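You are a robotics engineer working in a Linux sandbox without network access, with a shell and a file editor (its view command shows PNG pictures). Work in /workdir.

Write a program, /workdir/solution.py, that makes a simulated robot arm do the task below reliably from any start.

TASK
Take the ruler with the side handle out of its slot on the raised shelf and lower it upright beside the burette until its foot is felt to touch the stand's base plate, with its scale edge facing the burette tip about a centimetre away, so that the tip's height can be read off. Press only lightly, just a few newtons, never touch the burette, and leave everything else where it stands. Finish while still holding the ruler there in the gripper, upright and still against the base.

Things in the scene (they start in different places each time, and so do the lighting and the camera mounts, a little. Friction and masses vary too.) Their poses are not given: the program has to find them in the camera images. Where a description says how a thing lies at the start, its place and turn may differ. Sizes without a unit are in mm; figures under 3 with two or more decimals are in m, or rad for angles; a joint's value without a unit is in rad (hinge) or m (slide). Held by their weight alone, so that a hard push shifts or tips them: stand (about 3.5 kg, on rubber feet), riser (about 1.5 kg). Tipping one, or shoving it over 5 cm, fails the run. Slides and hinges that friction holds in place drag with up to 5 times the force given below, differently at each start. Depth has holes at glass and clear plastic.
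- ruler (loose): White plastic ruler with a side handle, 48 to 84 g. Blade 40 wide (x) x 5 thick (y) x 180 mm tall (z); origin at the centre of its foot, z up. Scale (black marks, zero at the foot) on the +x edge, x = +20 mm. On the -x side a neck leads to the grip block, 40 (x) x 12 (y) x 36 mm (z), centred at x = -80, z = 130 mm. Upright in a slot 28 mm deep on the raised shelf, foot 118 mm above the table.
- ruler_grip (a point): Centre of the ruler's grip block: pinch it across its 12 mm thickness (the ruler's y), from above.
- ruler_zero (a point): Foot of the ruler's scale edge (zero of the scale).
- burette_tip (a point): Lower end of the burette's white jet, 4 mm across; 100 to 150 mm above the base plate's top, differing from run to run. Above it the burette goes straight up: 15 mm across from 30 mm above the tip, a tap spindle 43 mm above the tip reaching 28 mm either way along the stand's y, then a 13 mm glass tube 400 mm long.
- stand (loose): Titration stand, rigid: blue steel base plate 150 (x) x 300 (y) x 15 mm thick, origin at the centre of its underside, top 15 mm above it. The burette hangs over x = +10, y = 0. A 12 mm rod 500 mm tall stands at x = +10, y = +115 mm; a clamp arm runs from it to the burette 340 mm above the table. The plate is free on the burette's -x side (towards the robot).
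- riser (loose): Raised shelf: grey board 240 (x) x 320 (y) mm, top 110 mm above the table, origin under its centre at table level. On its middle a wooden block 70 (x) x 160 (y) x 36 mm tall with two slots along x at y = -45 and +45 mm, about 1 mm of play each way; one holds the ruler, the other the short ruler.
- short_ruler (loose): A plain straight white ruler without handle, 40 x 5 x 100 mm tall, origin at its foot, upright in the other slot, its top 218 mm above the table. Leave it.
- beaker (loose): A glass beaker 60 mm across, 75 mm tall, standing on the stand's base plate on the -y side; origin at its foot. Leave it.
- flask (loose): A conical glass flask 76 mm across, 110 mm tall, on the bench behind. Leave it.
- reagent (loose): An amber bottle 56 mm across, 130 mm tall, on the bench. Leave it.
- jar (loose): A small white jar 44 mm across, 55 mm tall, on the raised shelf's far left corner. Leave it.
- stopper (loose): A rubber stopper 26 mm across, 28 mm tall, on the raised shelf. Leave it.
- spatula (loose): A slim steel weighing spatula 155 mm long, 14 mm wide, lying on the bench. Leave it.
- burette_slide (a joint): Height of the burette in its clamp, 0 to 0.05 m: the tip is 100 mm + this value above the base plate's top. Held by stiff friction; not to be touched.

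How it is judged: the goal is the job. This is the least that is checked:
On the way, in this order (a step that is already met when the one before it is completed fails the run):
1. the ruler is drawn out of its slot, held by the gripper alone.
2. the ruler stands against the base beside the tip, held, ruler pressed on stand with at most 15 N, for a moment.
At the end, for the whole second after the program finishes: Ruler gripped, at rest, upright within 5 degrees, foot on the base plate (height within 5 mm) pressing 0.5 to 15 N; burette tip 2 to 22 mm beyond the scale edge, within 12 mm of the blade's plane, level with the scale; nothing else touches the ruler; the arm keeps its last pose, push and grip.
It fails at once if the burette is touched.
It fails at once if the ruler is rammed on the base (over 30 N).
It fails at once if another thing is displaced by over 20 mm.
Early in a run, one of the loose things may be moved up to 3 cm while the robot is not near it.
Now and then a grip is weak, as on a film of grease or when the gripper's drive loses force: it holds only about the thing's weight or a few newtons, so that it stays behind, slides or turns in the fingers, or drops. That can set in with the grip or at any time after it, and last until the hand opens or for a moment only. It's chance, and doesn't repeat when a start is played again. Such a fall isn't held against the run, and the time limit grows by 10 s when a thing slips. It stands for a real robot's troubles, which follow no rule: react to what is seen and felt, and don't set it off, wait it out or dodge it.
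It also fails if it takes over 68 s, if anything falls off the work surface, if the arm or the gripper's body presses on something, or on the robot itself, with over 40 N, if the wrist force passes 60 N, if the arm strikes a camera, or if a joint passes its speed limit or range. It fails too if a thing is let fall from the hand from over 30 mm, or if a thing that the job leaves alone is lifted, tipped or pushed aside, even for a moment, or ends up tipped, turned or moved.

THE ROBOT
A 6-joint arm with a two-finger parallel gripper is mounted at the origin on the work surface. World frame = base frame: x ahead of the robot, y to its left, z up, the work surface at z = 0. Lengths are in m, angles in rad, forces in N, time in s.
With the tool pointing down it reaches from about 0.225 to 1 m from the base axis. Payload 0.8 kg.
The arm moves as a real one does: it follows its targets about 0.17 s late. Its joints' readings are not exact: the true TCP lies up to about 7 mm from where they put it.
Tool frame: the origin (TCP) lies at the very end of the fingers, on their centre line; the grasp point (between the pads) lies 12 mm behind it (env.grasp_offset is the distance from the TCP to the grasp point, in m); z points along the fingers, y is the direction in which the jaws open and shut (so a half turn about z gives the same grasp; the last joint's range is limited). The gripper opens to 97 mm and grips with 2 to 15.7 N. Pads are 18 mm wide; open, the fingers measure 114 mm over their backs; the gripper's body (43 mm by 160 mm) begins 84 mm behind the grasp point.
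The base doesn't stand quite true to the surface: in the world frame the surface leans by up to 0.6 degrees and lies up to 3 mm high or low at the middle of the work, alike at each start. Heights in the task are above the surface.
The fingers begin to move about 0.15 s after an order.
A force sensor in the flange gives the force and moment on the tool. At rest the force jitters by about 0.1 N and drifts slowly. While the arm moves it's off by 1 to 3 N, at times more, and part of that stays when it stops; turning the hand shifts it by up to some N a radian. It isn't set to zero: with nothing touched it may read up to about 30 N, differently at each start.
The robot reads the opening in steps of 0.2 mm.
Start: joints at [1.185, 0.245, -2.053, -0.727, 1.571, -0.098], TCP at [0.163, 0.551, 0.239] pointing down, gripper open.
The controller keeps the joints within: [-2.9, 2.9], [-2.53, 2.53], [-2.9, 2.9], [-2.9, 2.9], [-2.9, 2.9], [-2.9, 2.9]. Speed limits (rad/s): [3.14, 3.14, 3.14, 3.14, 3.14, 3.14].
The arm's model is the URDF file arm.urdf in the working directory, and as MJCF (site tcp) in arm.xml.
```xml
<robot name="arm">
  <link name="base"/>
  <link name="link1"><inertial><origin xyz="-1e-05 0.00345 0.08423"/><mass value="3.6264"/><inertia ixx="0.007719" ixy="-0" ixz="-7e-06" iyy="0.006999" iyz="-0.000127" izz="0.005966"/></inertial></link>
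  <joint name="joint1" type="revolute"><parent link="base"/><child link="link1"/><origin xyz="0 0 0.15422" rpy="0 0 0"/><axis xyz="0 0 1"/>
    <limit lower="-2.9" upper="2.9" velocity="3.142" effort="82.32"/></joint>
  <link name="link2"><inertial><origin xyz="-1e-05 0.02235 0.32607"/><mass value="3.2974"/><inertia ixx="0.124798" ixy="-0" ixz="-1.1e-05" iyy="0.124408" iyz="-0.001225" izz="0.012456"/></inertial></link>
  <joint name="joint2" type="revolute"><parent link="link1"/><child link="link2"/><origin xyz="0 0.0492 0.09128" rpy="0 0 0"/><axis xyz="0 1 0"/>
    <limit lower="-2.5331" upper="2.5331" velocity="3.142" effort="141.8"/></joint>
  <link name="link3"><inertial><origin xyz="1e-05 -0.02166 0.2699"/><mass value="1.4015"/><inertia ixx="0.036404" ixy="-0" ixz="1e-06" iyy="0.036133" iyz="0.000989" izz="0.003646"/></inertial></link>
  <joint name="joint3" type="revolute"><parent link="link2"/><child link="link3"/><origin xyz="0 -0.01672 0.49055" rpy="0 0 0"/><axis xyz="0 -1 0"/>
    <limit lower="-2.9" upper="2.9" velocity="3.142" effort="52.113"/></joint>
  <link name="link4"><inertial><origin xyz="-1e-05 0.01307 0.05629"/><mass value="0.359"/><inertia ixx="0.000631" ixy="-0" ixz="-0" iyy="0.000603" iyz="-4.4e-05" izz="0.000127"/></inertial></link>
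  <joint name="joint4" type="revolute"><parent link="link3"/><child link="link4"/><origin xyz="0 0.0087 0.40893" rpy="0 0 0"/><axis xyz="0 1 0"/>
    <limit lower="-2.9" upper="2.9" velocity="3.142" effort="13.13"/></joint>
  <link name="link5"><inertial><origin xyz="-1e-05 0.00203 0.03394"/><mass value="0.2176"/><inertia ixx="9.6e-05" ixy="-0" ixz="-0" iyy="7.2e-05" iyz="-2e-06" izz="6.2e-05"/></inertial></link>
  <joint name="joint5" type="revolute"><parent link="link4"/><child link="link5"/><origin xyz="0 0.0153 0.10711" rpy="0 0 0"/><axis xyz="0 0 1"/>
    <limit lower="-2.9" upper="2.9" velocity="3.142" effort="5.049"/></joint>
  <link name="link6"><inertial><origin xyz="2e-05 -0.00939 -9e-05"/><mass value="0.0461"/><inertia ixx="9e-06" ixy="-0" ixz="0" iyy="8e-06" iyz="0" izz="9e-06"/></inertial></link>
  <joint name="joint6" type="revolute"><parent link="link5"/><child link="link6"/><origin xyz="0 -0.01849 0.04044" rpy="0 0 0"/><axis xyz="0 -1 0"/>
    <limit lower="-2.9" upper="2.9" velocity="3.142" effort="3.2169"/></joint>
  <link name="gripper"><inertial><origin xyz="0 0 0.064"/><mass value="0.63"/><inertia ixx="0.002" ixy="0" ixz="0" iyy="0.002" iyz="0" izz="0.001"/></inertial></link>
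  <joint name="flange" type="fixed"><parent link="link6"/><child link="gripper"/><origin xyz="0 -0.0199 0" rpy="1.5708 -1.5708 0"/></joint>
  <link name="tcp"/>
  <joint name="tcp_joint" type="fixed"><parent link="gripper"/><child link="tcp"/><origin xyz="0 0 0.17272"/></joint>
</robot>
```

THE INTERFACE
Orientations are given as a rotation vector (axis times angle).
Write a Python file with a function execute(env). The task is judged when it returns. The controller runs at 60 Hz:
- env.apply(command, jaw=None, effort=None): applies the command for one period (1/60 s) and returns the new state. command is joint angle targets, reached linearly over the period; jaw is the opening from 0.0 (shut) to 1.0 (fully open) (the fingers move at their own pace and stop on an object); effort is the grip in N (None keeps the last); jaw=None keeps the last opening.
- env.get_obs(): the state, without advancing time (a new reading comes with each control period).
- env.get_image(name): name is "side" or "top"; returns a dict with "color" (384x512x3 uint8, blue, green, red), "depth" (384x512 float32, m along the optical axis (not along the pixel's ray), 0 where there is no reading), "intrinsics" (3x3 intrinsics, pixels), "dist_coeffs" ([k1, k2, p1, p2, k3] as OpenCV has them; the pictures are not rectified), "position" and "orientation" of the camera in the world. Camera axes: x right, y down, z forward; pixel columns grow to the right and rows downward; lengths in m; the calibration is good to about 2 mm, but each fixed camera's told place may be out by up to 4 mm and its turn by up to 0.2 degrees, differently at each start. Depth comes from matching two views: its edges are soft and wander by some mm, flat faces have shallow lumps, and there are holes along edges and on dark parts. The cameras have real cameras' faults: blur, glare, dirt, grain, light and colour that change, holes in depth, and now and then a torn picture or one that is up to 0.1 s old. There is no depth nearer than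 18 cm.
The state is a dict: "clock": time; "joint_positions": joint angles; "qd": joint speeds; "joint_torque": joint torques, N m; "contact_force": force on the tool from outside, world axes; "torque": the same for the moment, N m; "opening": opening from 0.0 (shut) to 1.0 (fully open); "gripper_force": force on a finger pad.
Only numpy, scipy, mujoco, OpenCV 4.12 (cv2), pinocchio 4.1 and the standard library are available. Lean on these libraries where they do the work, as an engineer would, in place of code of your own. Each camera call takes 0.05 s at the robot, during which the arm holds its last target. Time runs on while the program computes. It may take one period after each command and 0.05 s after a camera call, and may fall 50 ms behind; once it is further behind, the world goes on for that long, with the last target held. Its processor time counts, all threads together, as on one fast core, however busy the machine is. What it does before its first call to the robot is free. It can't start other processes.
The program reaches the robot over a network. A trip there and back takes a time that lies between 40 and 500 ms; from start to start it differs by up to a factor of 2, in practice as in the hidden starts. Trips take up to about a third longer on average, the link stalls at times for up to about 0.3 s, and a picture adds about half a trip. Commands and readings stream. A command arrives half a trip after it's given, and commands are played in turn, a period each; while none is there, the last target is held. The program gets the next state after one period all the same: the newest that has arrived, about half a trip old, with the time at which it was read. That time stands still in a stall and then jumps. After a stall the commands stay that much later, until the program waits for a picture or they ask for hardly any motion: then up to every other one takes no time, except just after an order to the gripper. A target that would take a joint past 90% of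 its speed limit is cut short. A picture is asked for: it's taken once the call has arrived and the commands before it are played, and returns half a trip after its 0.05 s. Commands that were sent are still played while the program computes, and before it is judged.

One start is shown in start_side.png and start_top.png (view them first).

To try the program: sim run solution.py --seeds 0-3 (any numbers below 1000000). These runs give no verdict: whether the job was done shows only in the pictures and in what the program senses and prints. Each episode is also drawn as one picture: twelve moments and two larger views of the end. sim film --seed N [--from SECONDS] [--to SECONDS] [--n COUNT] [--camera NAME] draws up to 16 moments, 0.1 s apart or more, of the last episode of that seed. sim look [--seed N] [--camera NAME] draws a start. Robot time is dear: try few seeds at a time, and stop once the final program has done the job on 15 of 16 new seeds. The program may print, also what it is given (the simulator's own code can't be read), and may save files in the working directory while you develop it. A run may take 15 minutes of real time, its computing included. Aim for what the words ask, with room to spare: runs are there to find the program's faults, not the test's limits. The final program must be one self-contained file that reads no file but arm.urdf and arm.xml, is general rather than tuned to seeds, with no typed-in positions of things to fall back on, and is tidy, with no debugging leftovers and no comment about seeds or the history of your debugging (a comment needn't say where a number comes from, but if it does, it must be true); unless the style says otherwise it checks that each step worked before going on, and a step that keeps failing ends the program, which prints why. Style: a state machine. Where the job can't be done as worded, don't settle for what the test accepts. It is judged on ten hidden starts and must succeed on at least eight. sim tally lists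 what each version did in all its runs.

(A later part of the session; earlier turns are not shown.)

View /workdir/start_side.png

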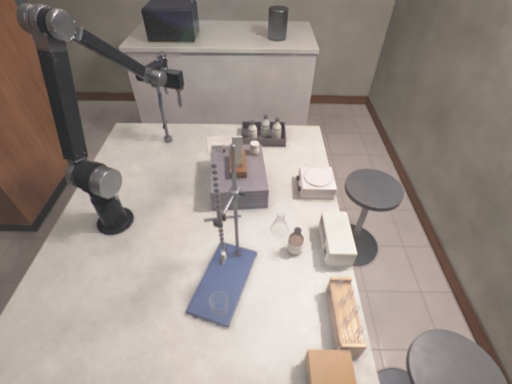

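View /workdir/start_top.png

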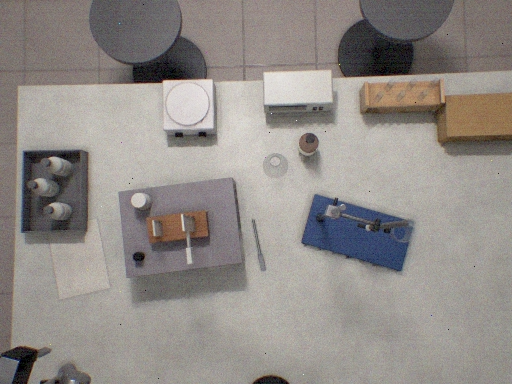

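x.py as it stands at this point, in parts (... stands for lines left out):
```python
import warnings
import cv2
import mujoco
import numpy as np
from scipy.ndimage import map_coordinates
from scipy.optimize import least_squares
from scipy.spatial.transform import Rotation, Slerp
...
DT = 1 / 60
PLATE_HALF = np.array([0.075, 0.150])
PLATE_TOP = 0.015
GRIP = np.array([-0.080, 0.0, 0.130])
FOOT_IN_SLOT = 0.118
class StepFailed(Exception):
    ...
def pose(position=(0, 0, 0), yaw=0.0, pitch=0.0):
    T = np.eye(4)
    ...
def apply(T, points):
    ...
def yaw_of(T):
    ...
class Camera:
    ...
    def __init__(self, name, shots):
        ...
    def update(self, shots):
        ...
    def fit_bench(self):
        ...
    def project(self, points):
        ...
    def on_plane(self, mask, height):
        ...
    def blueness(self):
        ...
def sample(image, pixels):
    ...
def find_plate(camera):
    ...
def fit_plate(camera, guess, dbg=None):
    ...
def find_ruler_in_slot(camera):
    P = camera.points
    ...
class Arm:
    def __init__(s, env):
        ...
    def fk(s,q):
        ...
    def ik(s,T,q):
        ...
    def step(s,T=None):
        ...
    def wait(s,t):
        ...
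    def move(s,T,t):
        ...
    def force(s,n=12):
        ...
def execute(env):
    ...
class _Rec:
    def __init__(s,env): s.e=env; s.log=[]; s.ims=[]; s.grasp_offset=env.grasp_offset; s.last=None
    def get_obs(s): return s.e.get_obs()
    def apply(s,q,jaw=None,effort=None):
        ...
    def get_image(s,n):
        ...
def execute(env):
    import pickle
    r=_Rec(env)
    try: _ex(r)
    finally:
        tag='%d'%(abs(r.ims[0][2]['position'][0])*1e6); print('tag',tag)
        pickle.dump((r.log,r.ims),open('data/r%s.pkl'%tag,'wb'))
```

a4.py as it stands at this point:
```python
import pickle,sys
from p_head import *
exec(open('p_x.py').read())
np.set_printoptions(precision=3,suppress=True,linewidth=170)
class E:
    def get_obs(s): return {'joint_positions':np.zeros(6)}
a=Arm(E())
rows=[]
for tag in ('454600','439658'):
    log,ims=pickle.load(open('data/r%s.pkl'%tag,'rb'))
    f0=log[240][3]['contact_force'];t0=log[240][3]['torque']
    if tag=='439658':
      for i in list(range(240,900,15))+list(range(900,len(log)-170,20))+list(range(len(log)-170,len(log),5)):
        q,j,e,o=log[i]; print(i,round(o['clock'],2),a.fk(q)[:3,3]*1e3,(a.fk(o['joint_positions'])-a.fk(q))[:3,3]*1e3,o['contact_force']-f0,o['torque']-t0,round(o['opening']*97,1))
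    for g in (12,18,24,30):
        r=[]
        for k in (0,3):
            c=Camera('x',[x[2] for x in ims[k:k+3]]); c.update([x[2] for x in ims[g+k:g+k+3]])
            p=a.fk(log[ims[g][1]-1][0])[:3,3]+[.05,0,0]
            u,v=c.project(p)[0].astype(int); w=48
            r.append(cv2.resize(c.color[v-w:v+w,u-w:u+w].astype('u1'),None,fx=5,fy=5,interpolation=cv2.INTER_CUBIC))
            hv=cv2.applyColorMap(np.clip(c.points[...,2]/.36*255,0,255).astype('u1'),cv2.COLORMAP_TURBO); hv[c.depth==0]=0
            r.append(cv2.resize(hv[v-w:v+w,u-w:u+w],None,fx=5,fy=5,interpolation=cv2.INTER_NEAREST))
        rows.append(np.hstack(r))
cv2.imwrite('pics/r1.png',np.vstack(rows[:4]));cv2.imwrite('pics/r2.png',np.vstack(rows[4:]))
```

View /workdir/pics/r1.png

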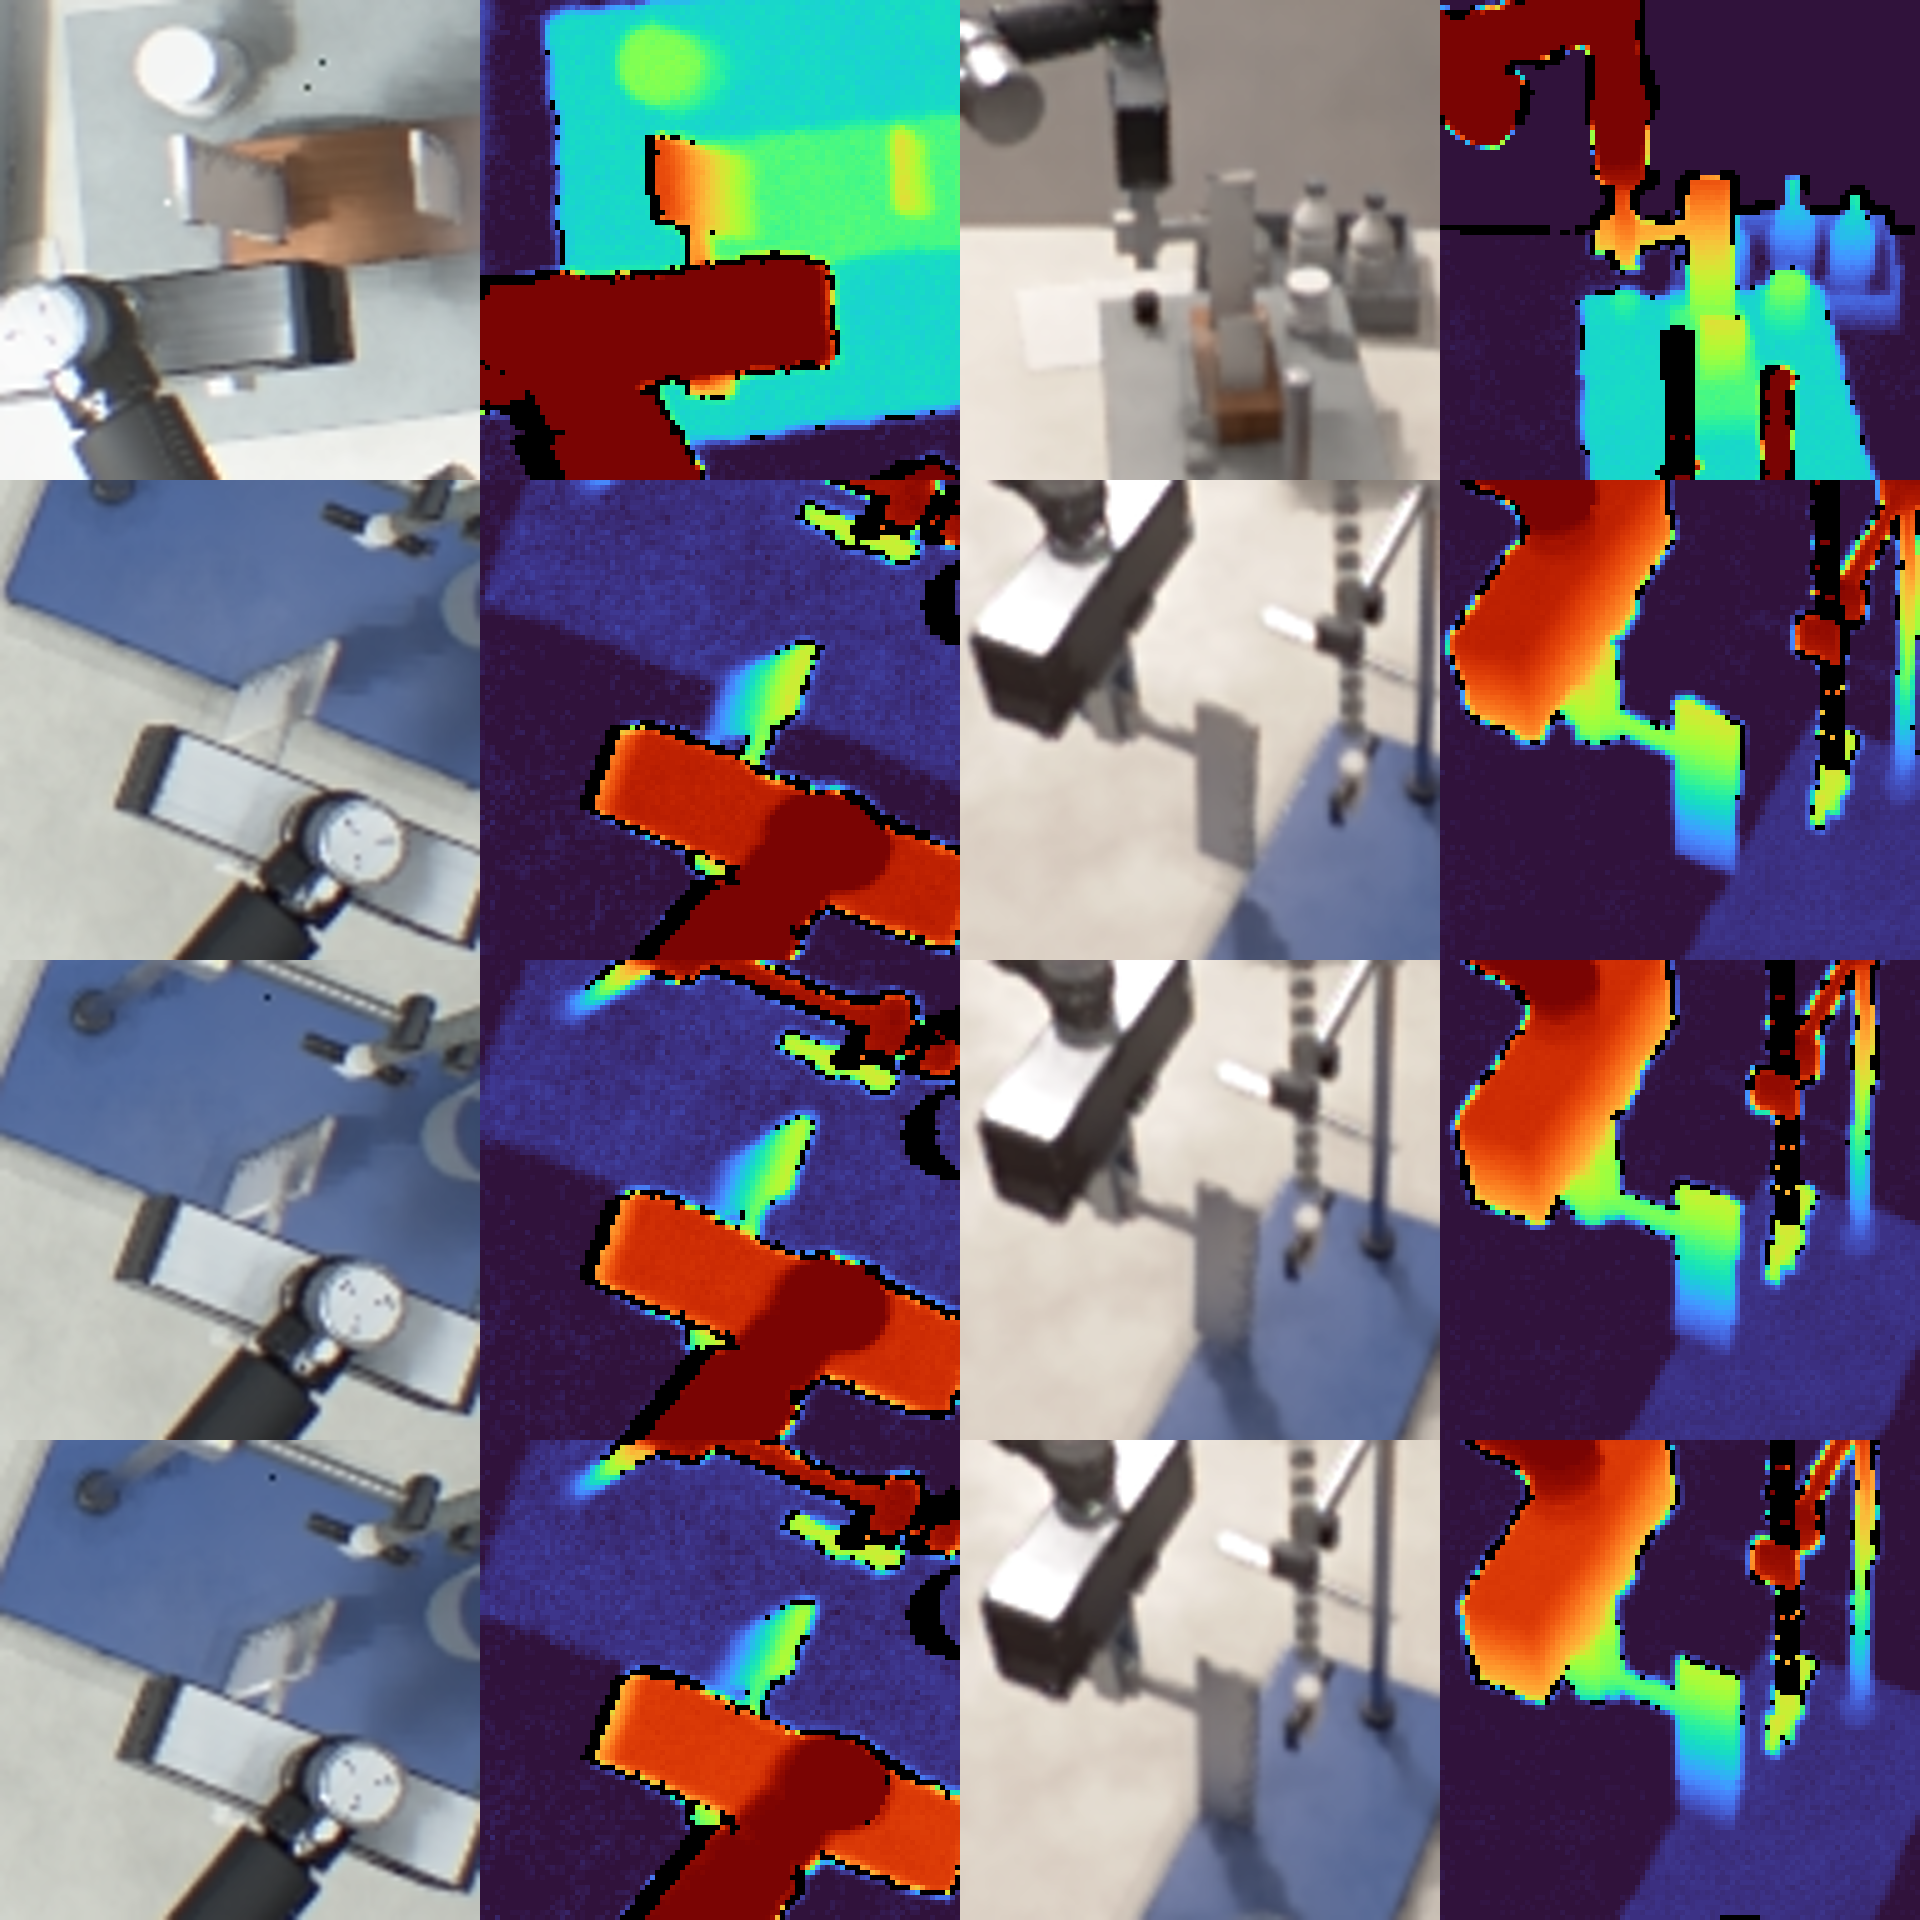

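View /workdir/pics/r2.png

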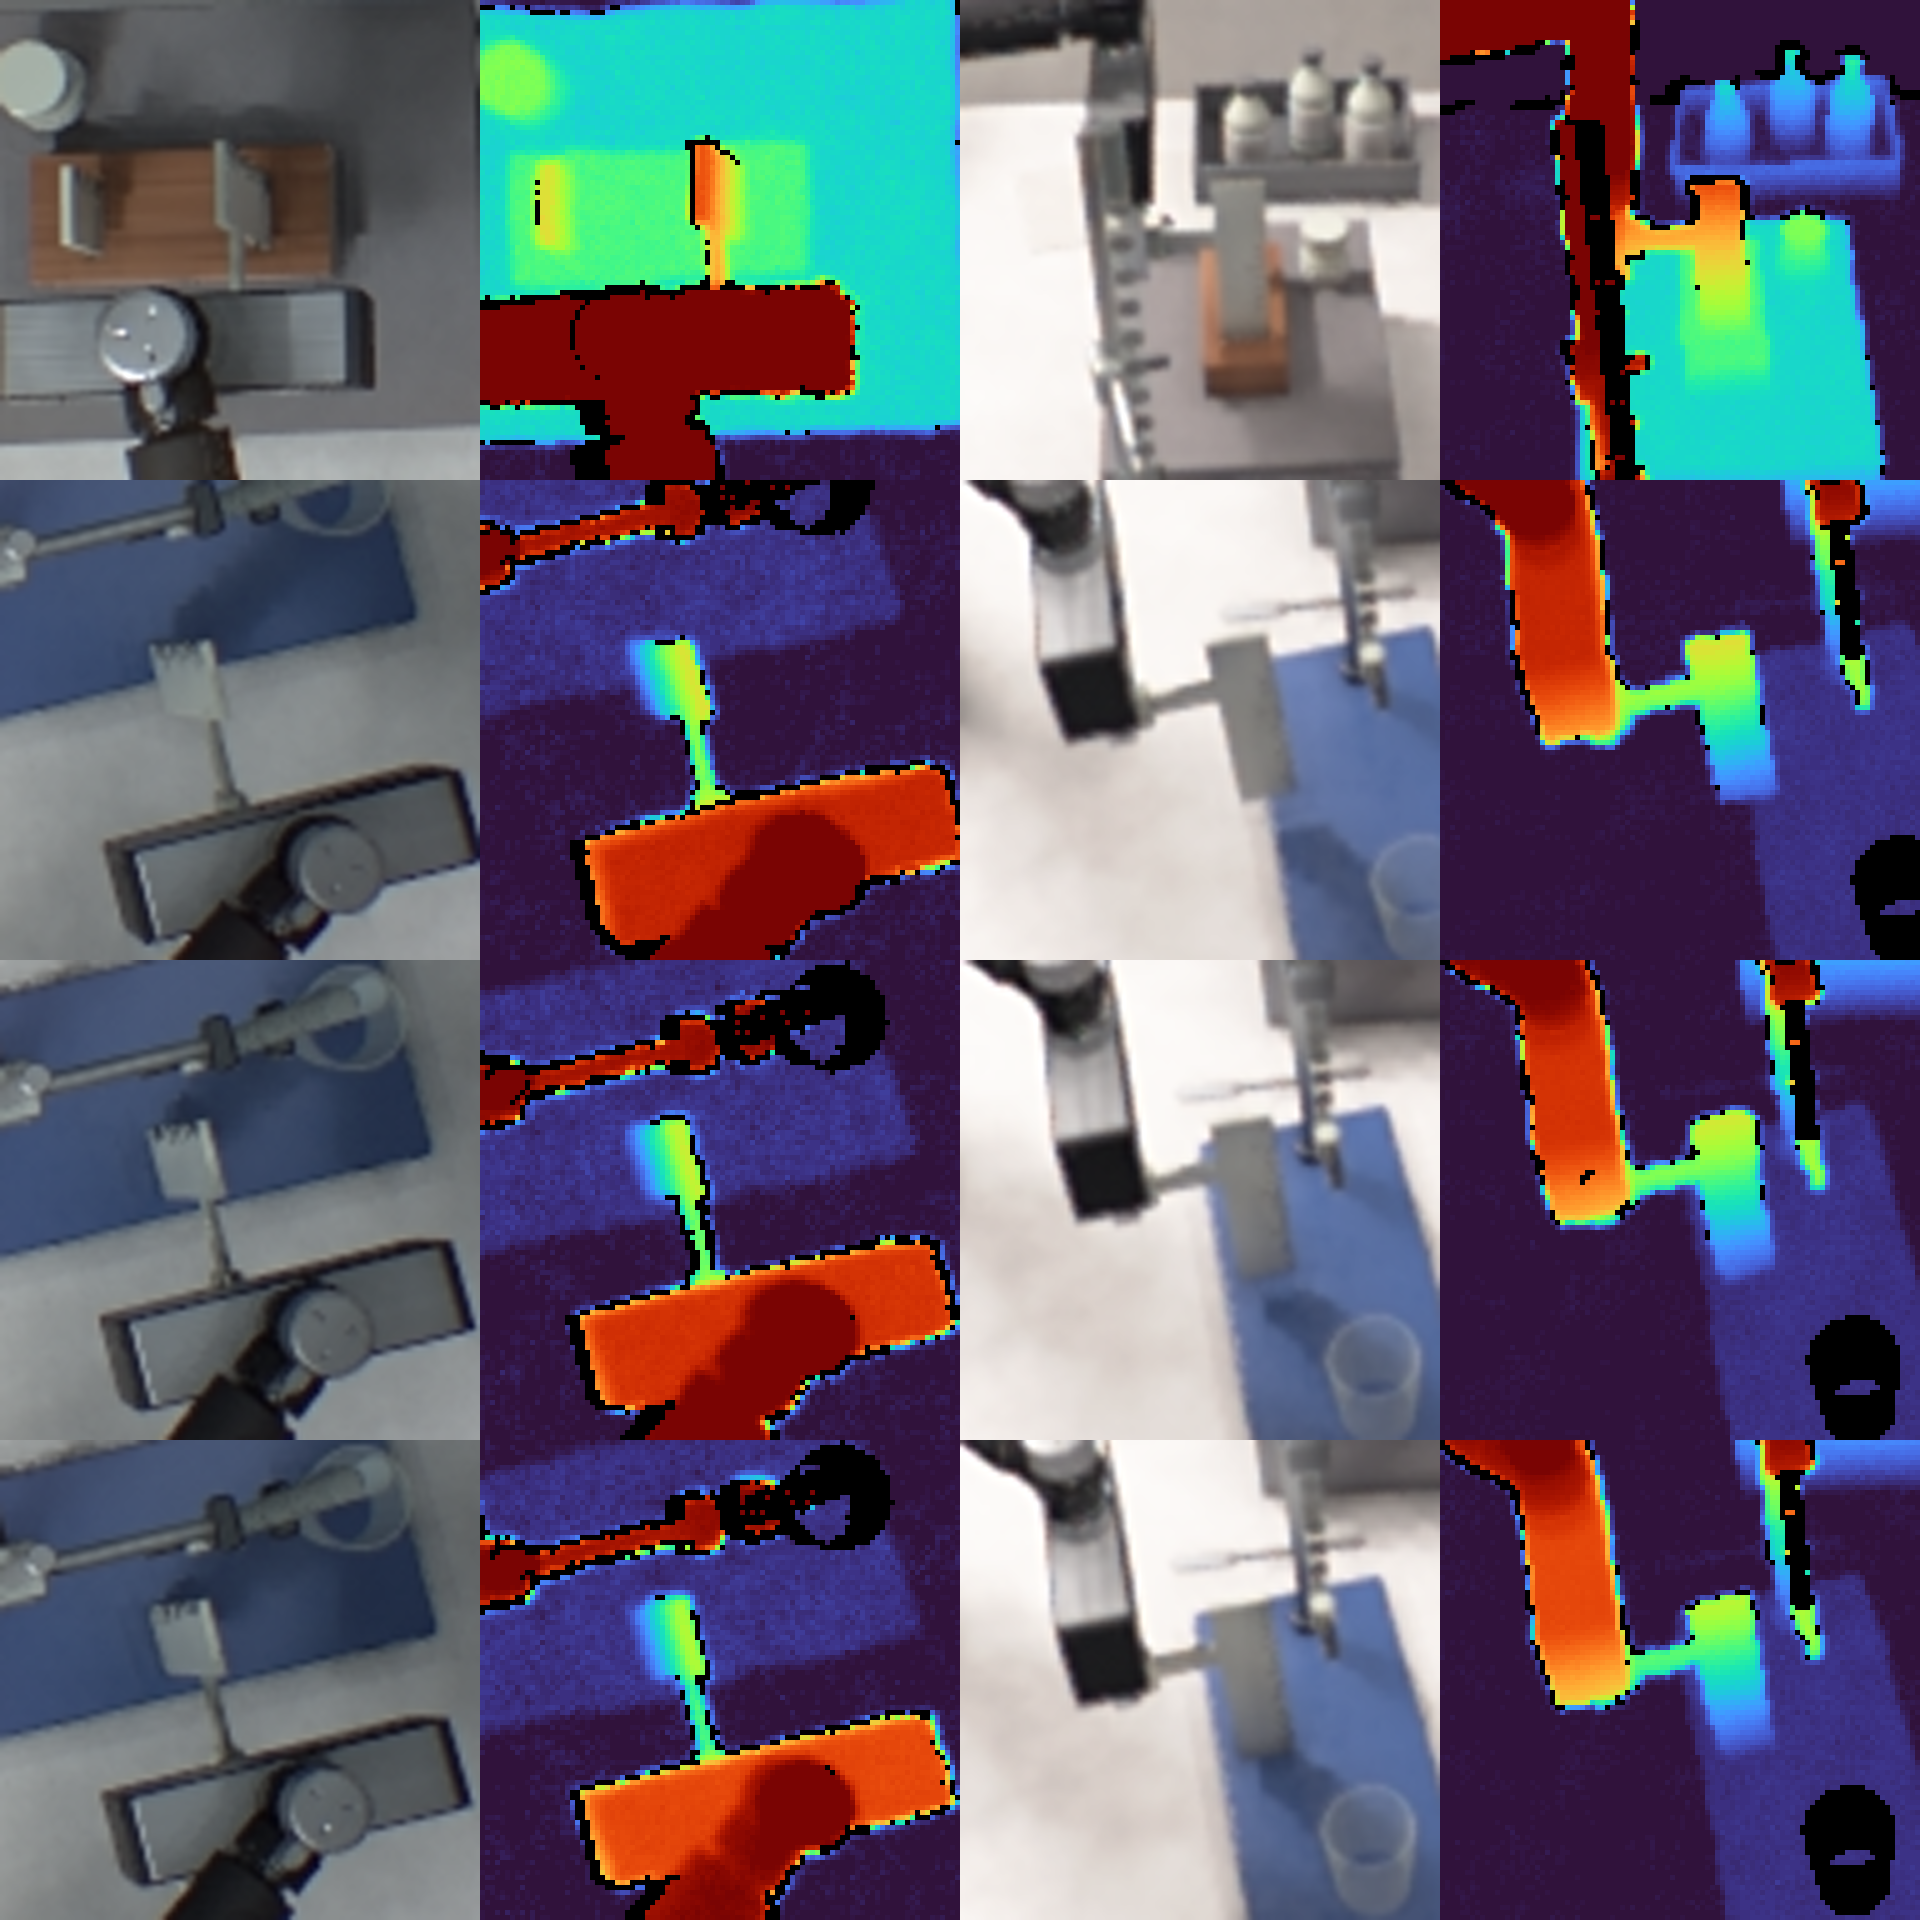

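```bash
cd /workdir; cat > p_held.py <<'E'

BLADE = (-0.020, 0.020, 0.0, 0.180)
NECK = (-0.060, -0.020, 0.122, 0.138)
BLADE_HALF_THICKNESS = 0.0025

def match_outline(evidence, cell, slack):
    """Best (score, pitch, x, z) of the ruler's outline in a map centred on the grasp point."""
    half = evidence.shape[0] // 2 - int(slack / cell)
    x, z = np.meshgrid(*[np.arange(-half, half + 1) * cell] * 2)
    def inside(margin):
        mask = np.zeros(x.shape, np.float32)
        for x0, x1, z0, z1 in (BLADE, NECK):
            mask[(x + GRIP[0] > x0 - margin) & (x + GRIP[0] < x1 + margin) & (z + GRIP[2] > z0 - margin) & (z + GRIP[2] < z1 + margin)] = 1
        return mask
    body = inside(0.0)
    template = body - 0.5 * (inside(0.012) - inside(0.004))
    best = (-np.inf,)
    for degrees in range(-30, 100, 3):
        turned = cv2.warpAffine(template, cv2.getRotationMatrix2D((half, half), degrees, 1), template.shape)
        scores = cv2.matchTemplate(evidence, turned, cv2.TM_CCORR)
        row, col = np.unravel_index(np.argmax(scores), scores.shape)
        if scores[row, col] > best[0]:
            shift = (np.array([col, row]) - scores.shape[0] // 2) * cell
            best = (scores[row, col], np.radians(degrees), shift, turned, row, col)
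    _, pitch, shift, turned, row, col = best
    seen = evidence[row:row + len(turned), col:col + len(turned)][turned > 0.5].mean()
    return seen, pitch, shift

def find_held_ruler(camera, grasp, floor):
    """grasp: frame at the grasp point, y across the jaws, z up."""
    facing = np.sign(apply(inv(grasp), camera.pose[:3, 3])[1])
    points = camera.points[(camera.points[..., 2] > floor + 0.008) & (camera.depth > 0) & (camera.depth < 1.8)]
    local = apply(inv(grasp), points)
    radius = np.hypot(local[:, 0], local[:, 2])
    near = local[(np.abs(local[:, 1]) < 0.025) & (radius > 0.03) & (radius < 0.17) & (local[:, 2] < 0.06) & (local[:,0] < 0.11), 1]
    if len(near) < 100:
        return None
    face = near[np.argmax((np.abs(near[:, None] - near[None, ::5]) < 0.002).sum(axis=1))]
    cell = 0.003
    x, z = np.meshgrid(*[np.arange(-70, 71) * cell] * 2)
    probes = apply(grasp, np.dstack([x, np.full_like(x, face), z]))
    cols, rows = np.rint(camera.project(probes)).astype(int).clip(0, np.array(camera.depth.shape[::-1]) - 1).T
    behind = -facing * (apply(inv(grasp), camera.points[rows, cols])[:, 1] - face).reshape(x.shape)
    evidence = (np.abs(behind) < 0.006).astype(np.float32) - (behind > 0.010)
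    evidence[probes[..., 2] < floor + 0.008] = 0
    seen, pitch, shift = match_outline(evidence, cell, 0.036)
    if seen < 0.45:
        return None
    return grasp @ pose((shift[0], face - facing * BLADE_HALF_THICKNESS, shift[1]), pitch=pitch) @ pose(-GRIP), seen

def outline_samples():
    edges = [((-0.020, 0.008), (-0.020, 0.114), (-1, 0)), ((-0.020, 0.148), (-0.020, 0.174), (-1, 0)),
             ((0.020, 0.008), (0.020, 0.174), (1, 0)),
             ((-0.014, 0.0), (0.014, 0.0), (0, -1)), ((-0.014, 0.180), (0.014, 0.180), (0, 1)),
             ((-0.052, NECK[2]), (-0.028, NECK[2]), (0, -1)), ((-0.052, NECK[3]), (-0.028, NECK[3]), (0, 1))]
    points, normals = [], []
    for start, end, normal in edges:
        for x, z in np.linspace(start, end, 1 + int(np.linalg.norm(np.subtract(end, start)) / 0.004)):
            points.append((x, 0, z))
            normals.append((normal[0], 0, normal[1]))
    return np.array(points), np.array(normals, float)

def refine_ruler(camera, ruler, mode='both', dbg=None):
    points, normals = outline_samples()
    facing = np.sign(apply(inv(ruler), camera.pose[:3, 3])[1])
    points[:, 1] = facing * BLADE_HALF_THICKNESS
    offsets = np.arange(-0.009, 0.0091, 0.001)
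    x, z = np.meshgrid(np.arange(-0.012, 0.0121, 0.004), np.arange(0.02, 0.165, 0.004))
    interior = np.c_[x.ravel(), np.zeros(x.size), z.ravel()]
    terms = np.c_[normals[:, [0, 2]], (points[:, 2] - 0.09) * normals[:, 0] - points[:, 0] * normals[:, 2]]
    for _ in range(3):
        cols, rows = np.rint(camera.project(apply(ruler, interior))).astype(int).T
        across = apply(inv(ruler), camera.points[rows, cols])[:, 1] - facing * BLADE_HALF_THICKNESS
        ruler = ruler @ pose((0, np.median(across[np.abs(across) < 0.008]), 0))
        probes = apply(ruler, points[:, None] + normals[:, None] * offsets[:, None])
        pixels = camera.project(probes).reshape(len(points), -1, 2)
        cols, rows = np.moveaxis(np.rint(pixels).astype(int), -1, 0)
        behind = -facing * apply(inv(ruler), camera.points[rows, cols])[..., 1]
        valid = camera.depth[rows, cols] > 0
        clear = ~(valid & (behind < -0.012)).any(axis=1) & valid[:,:4].all(axis=1)
        if mode=='depth':
            on=(abs(behind)<.009)&valid
            found=offsets[0]+(on.sum(1)+.5*(~valid).sum(1))*.001; weight=clear*1.*valid[:,-1]*~on[:,-1]
        else:
            profile = np.stack([sample(camera.color[..., c], pixels) for c in range(3)], axis=-1)
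            slope = np.linalg.norm(profile[:, 4:] - profile[:, :-4], axis=-1)
            peak = slope.max(axis=1, keepdims=True)
            crest = np.maximum(slope - 0.7 * peak, 1e-9)
            found = crest @ offsets[2:-2] / crest.sum(axis=1)
            weight = clear * np.minimum(peak[:, 0] / np.median(peak), 1) * (np.maximum(slope[:, 0], slope[:, -1]) < 0.9 * peak[:, 0])
        A = np.c_[terms, np.abs(normals[:, [0, 2]])] * weight[:, None]
        prior = np.diag([0.1, 0.1, 0.005, 0.3, 0.3])
        A, b = np.vstack([A, prior]), np.r_[found * weight, np.zeros(5)]
        fit = least_squares(lambda v: A @ v - b, np.zeros(5), jac=lambda v: A, loss="cauchy", f_scale=0.001, x_scale=[1,1,10,1,1])
        ruler = ruler @ pose((fit.x[0], 0, fit.x[1] + 0.09), pitch=fit.x[2]) @ pose((0, 0, -0.09))
    if dbg is not None: dbg.update(grow=fit.x[3:],res=np.median(abs(fit.fun[:-5][weight>.3])),n=(weight>.3).sum(),found=found,w=weight)
    return ruler

def hand_offset(camera, hand):
    local = apply(inv(hand), camera.points[camera.points[..., 2] > hand[2, 3] + 0.05])
    body = local[(np.abs(local[:, 0]) < 0.045) & (np.abs(local[:, 1]) < 0.11) & (local[:, 2] < -0.10) & (local[:, 2] > -0.175)]
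    wings = body[np.abs(body[:, 1]) > 0.045]
    return np.percentile(wings[:,0],[3,97]),np.percentile(body[:,1],[1,99]),np.median(wings[:,2])
E
cat > a5.py <<'E'
import pickle,sys,time
exec(open('p_head.py').read());exec(open('p_held.py').read());exec(open('p_x.py').read())
np.set_printoptions(precision=1,suppress=True,linewidth=170)
class E:
    def get_obs(s): return {'joint_positions':np.zeros(6)}
a=Arm(E())
def desc(T): return T[:3,3]*1e3,np.degrees(Rotation.from_matrix(T[:3,:3]).as_euler('ZYX'))
rows=[]
for tag in ('454600','439658'):
    log,ims=pickle.load(open('data/r%s.pkl'%tag,'rb'))
    top=Camera('x',[x[2] for x in ims[0:3]]);side=Camera('x',[x[2] for x in ims[3:6]]);B=top.bench
    St=fit_plate(top,find_plate(top)[0]); Ss=fit_plate(side,St)
    r=[]
    for g in (6,12,18,24,30):
        top.update([x[2] for x in ims[g:g+3]]);side.update([x[2] for x in ims[g+3:g+6]])
        q=log[min(ims[g][1]+10,len(log)-1)][3]['joint_positions']; Hd=inv(B)@a.fk(q)
        print(g,'hand',[np.array(v)*1e3 for v in hand_offset(top,Hd)],Hd[:3,0])
        G=Hd@pose((0,0,-.0115)); y=G[:3,1]*np.sign(G[1,1]); x=np.cross(y,[0,0,1]); x/=np.linalg.norm(x); G[:3,:3]=np.c_[x,y,np.cross(x,y)]
        if g<12: continue
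        t=time.process_time()
        G=Ss@inv(St)@G
        R,seen=find_held_ruler(side,G,.015 if g>12 else .146) or (None,0)
        if R is None: print('none'); continue
        print('  nominal',*desc(inv(Ss)@G@pose(-GRIP)),'coarse',*desc(inv(Ss)@R),round(seen,2),time.process_time()-t)
        for mode in('depth','col'):
            d={};R2=refine_ruler(side,R,mode,d); print('   ',mode,*desc(inv(Ss)@R2),d['grow']*1e3,round(d['res']*1e3,2),d['n'],' inhand',(apply(inv(G)@R2,GRIP))*1e3)
        print('    plate again',desc(inv(St)@fit_plate(top,St))[0],desc(inv(Ss)@fit_plate(side,Ss))[0])
        if g>18:
          for c,S in((side,Ss),(top,St)):
            RR=S@inv(Ss)@R2; u,v=c.project(apply(RR,[0.0,0,.1]))[0].astype(int);w=30;k=8
            im=cv2.resize(c.color[v-w:v+w,u-w:u+w].astype('u1'),None,fx=k,fy=k,interpolation=cv2.INTER_CUBIC)
            P=np.r_[apply(RR,outline_samples()[0][::2]),apply(S,[[.01,0,z] for z in np.arange(.11,.4,.01)])]
            for p in c.project(P): cv2.circle(im,tuple(np.rint((p-[u-w,v-w]+.5)*k-.5).astype(int).tolist()),1,(0,0,255),-1)
            r.append(im)
    rows.append(np.hstack(r))
cv2.imwrite('pics/r1.png',np.vstack(rows))
E
python3 a5.py
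```

View /workdir/pics/r1.png

```text
6 hand [array([-14.5,  24.2]), array([-79.4,  79.9]), np.float64(-168.92503578036442)] [1.  0.1 0. ]
12 hand [array([-16.6,  24. ]), array([-81.2,  82.5]), np.float64(-169.7318706199422)] [ 1.   0.1 -0. ]
  nominal [-244.6  629.9  118. ] [29.  0.  0.] coarse [-248.6  630.8  118. ] [29.  0.  0.] 0.47 0.26422646599999977
    depth [-251.6  629.2  119.6] [29.   2.1  0. ] [-2.1  0.5] 1.0 57  inhand [-1.7  2.8  4.4]
    col [-248.2  631.1  115.7] [29.   0.2  0. ] [ 0.1 -0.9] 0.46 52  inhand [-2.2  2.7 -2.1]
    plate again [ 0.3 -0.1  0. ] [-0.  -0.1  0. ]
18 hand [array([-19.8,  20.5]), array([-83.8,  80.7]), np.float64(-169.51089433508304)] [ 0.9 -0.4 -0. ]
  nominal [-70.   -0.1  40. ] [ 0.  0. -0.] coarse [-90.    3.5  35.3] [ 0.  6. -0.] 0.92 0.26125488399999997
    depth [-87.9   3.4  36.6] [ 0.   5.9 -0. ] [1.9 2.5] 0.75 96  inhand [-4.   3.5  4.1]
    col [-86.5   3.5  35.9] [ 0.   5.1 -0. ] [0.8 1.6] 0.29 100  inhand [-4.6  3.6  2.5]
    plate again [ 0.4 -0.6  0. ] [ 0.1 -0.4  0. ]
24 hand [array([-20.7,  21. ]), array([-83.7,  78.4]), np.float64(-168.74399857615262)] [ 0.9 -0.4 -0. ]
  nominal [-40.   -0.1  30. ] [ 0.  0. -0.] coarse [-52.9   4.   26. ] [ 0.  3. -0.] 0.9 0.26229273200000014
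    depth [-52.7   4.1  26.1] [ 0.   3.1 -0. ] [0.1 2.1] 1.21 91  inhand [-5.6  4.2  0.2]
    col [-56.7   4.   22.7] [-0.   4.9 -0. ] [0.8 0.7] 0.2 90  inhand [-5.4  4.1 -1. ]
    plate again [ 0.3 -0.3  0. ] [ 0.  -0.2  0. ]
30 hand [array([-20.4,  21.6]), array([-82.9,  79.7]), np.float64(-168.53458018335877)] [ 0.9 -0.4  0. ]
  nominal [-39.7  -0.1  21.6] [ 0.  0. -0.] coarse [-52.6   3.2  20.6] [-0.  3. -0.] 0.91 0.26658263200000043
    depth [-52.2   3.7  17.8] [-0.   3.9 -0. ] [1.1 2.4] 0.68 90  inhand [-3.4  3.8  1.4]
    col [-53.3   3.7  17.3] [-0.   3.7 -0. ] [1.  1.8] 0.33 90  inhand [-5.1  3.8  0.6]
    plate again [ 0.3 -0.3  0. ] [ 0.  -0.3  0. ]
6 hand [array([-22.6,  15.9]), array([-84.8,  74.6]), np.float64(-167.18964501016353)] [ 1.  0. -0.]
12 hand [array([-23.7,  16.5]), array([-84.8,  73.6]), np.float64(-167.00754872220983)] [1. 0. 0.]
  nominal [145.7 349.1 118. ] [-11.7   0.    0. ] coarse [140.3 352.5 121. ] [-11.7   0.    0. ] 0.63 0.26789964400000077
    depth [143.  351.8 119.9] [-11.7  -1.2   0. ] [-0.3 -0.8] 0.93 77  inhand [-5.8  2.1  0.2]
    col [144.  351.6 120.7] [-11.7  -0.8   0. ] [-0.1 -0. ] 0.33 75  inhand [-4.1  2.2  1.5]
    plate again [-0.1 -0.   0. ] [ 0.1 -0.4  0. ]
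18 hand [array([-21.6,  20.2]), array([-89. ,  75.7]), np.float64(-165.954408462668)] [ 1.   0.2 -0. ]
  nominal [-70.2  -0.3  40. ] [-0.  0. -0.] coarse [-73.2  11.2  40. ] [-0.  0. -0.] 0.79 0.27164646100000045
    depth [-72.   10.9  40.2] [-0.  -0.3 -0. ] [-0.4  0.6] 1.0 100  inhand [-2.5 11.2 -0.2]
    col [-71.7  10.9  38.7] [-0. -0. -0.] [-0.4  0.2] 0.27 91  inhand [-1.5 11.2 -1.3]
    plate again [-0.  -0.1  0. ] [-0.2 -0.3  0. ]
24 hand [array([-21.5,  18.9]), array([-89.5,  72.9]), np.float64(-165.8906385336884)] [1.  0.2 0. ]
  nominal [-40.  -0.  30.] [-0.  0.  0.] coarse [-43.   11.4  30. ] [-0.  0.  0.] 0.88 0.2665905449999997
    depth [-42.7  11.1  31.4] [-0. -0.  0.] [ 0.2 -0.5] 1.33 95  inhand [-2.7 11.2  1.4]
    col [-41.4  11.2  27.1] [-0.  -0.2  0. ] [-0.1 -0.2] 0.37 60  inhand [-1.8 11.2 -3.1]
    plate again [-0.1 -0.2  0. ] [-0.3 -0.3  0. ]
30 hand [array([-22.6,  18.8]), array([-89.6,  74.2]), np.float64(-165.71865977968906)] [1.  0.2 0. ]
  nominal [-39.   -1.3  15. ] [ 0.   0.  -0.2] coarse [-42.   10.4  18. ] [ 0.   0.  -0.2] 0.81 0.2671789200000001
    depth [-40.3  10.2  15.3] [ 0.  -0.3 -0.2] [0.2 1.9] 0.93 93  inhand [-2.1 11.4 -0.1]
    col [-40.6  10.2  13.8] [ 0.  -1.1 -0.2] [ 1.5 -0.3] 0.47 64  inhand [-4.  11.5 -2.7]
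    plate again [-0.1 -0.2  0. ] [-0.3 -0.3  0. ]
```

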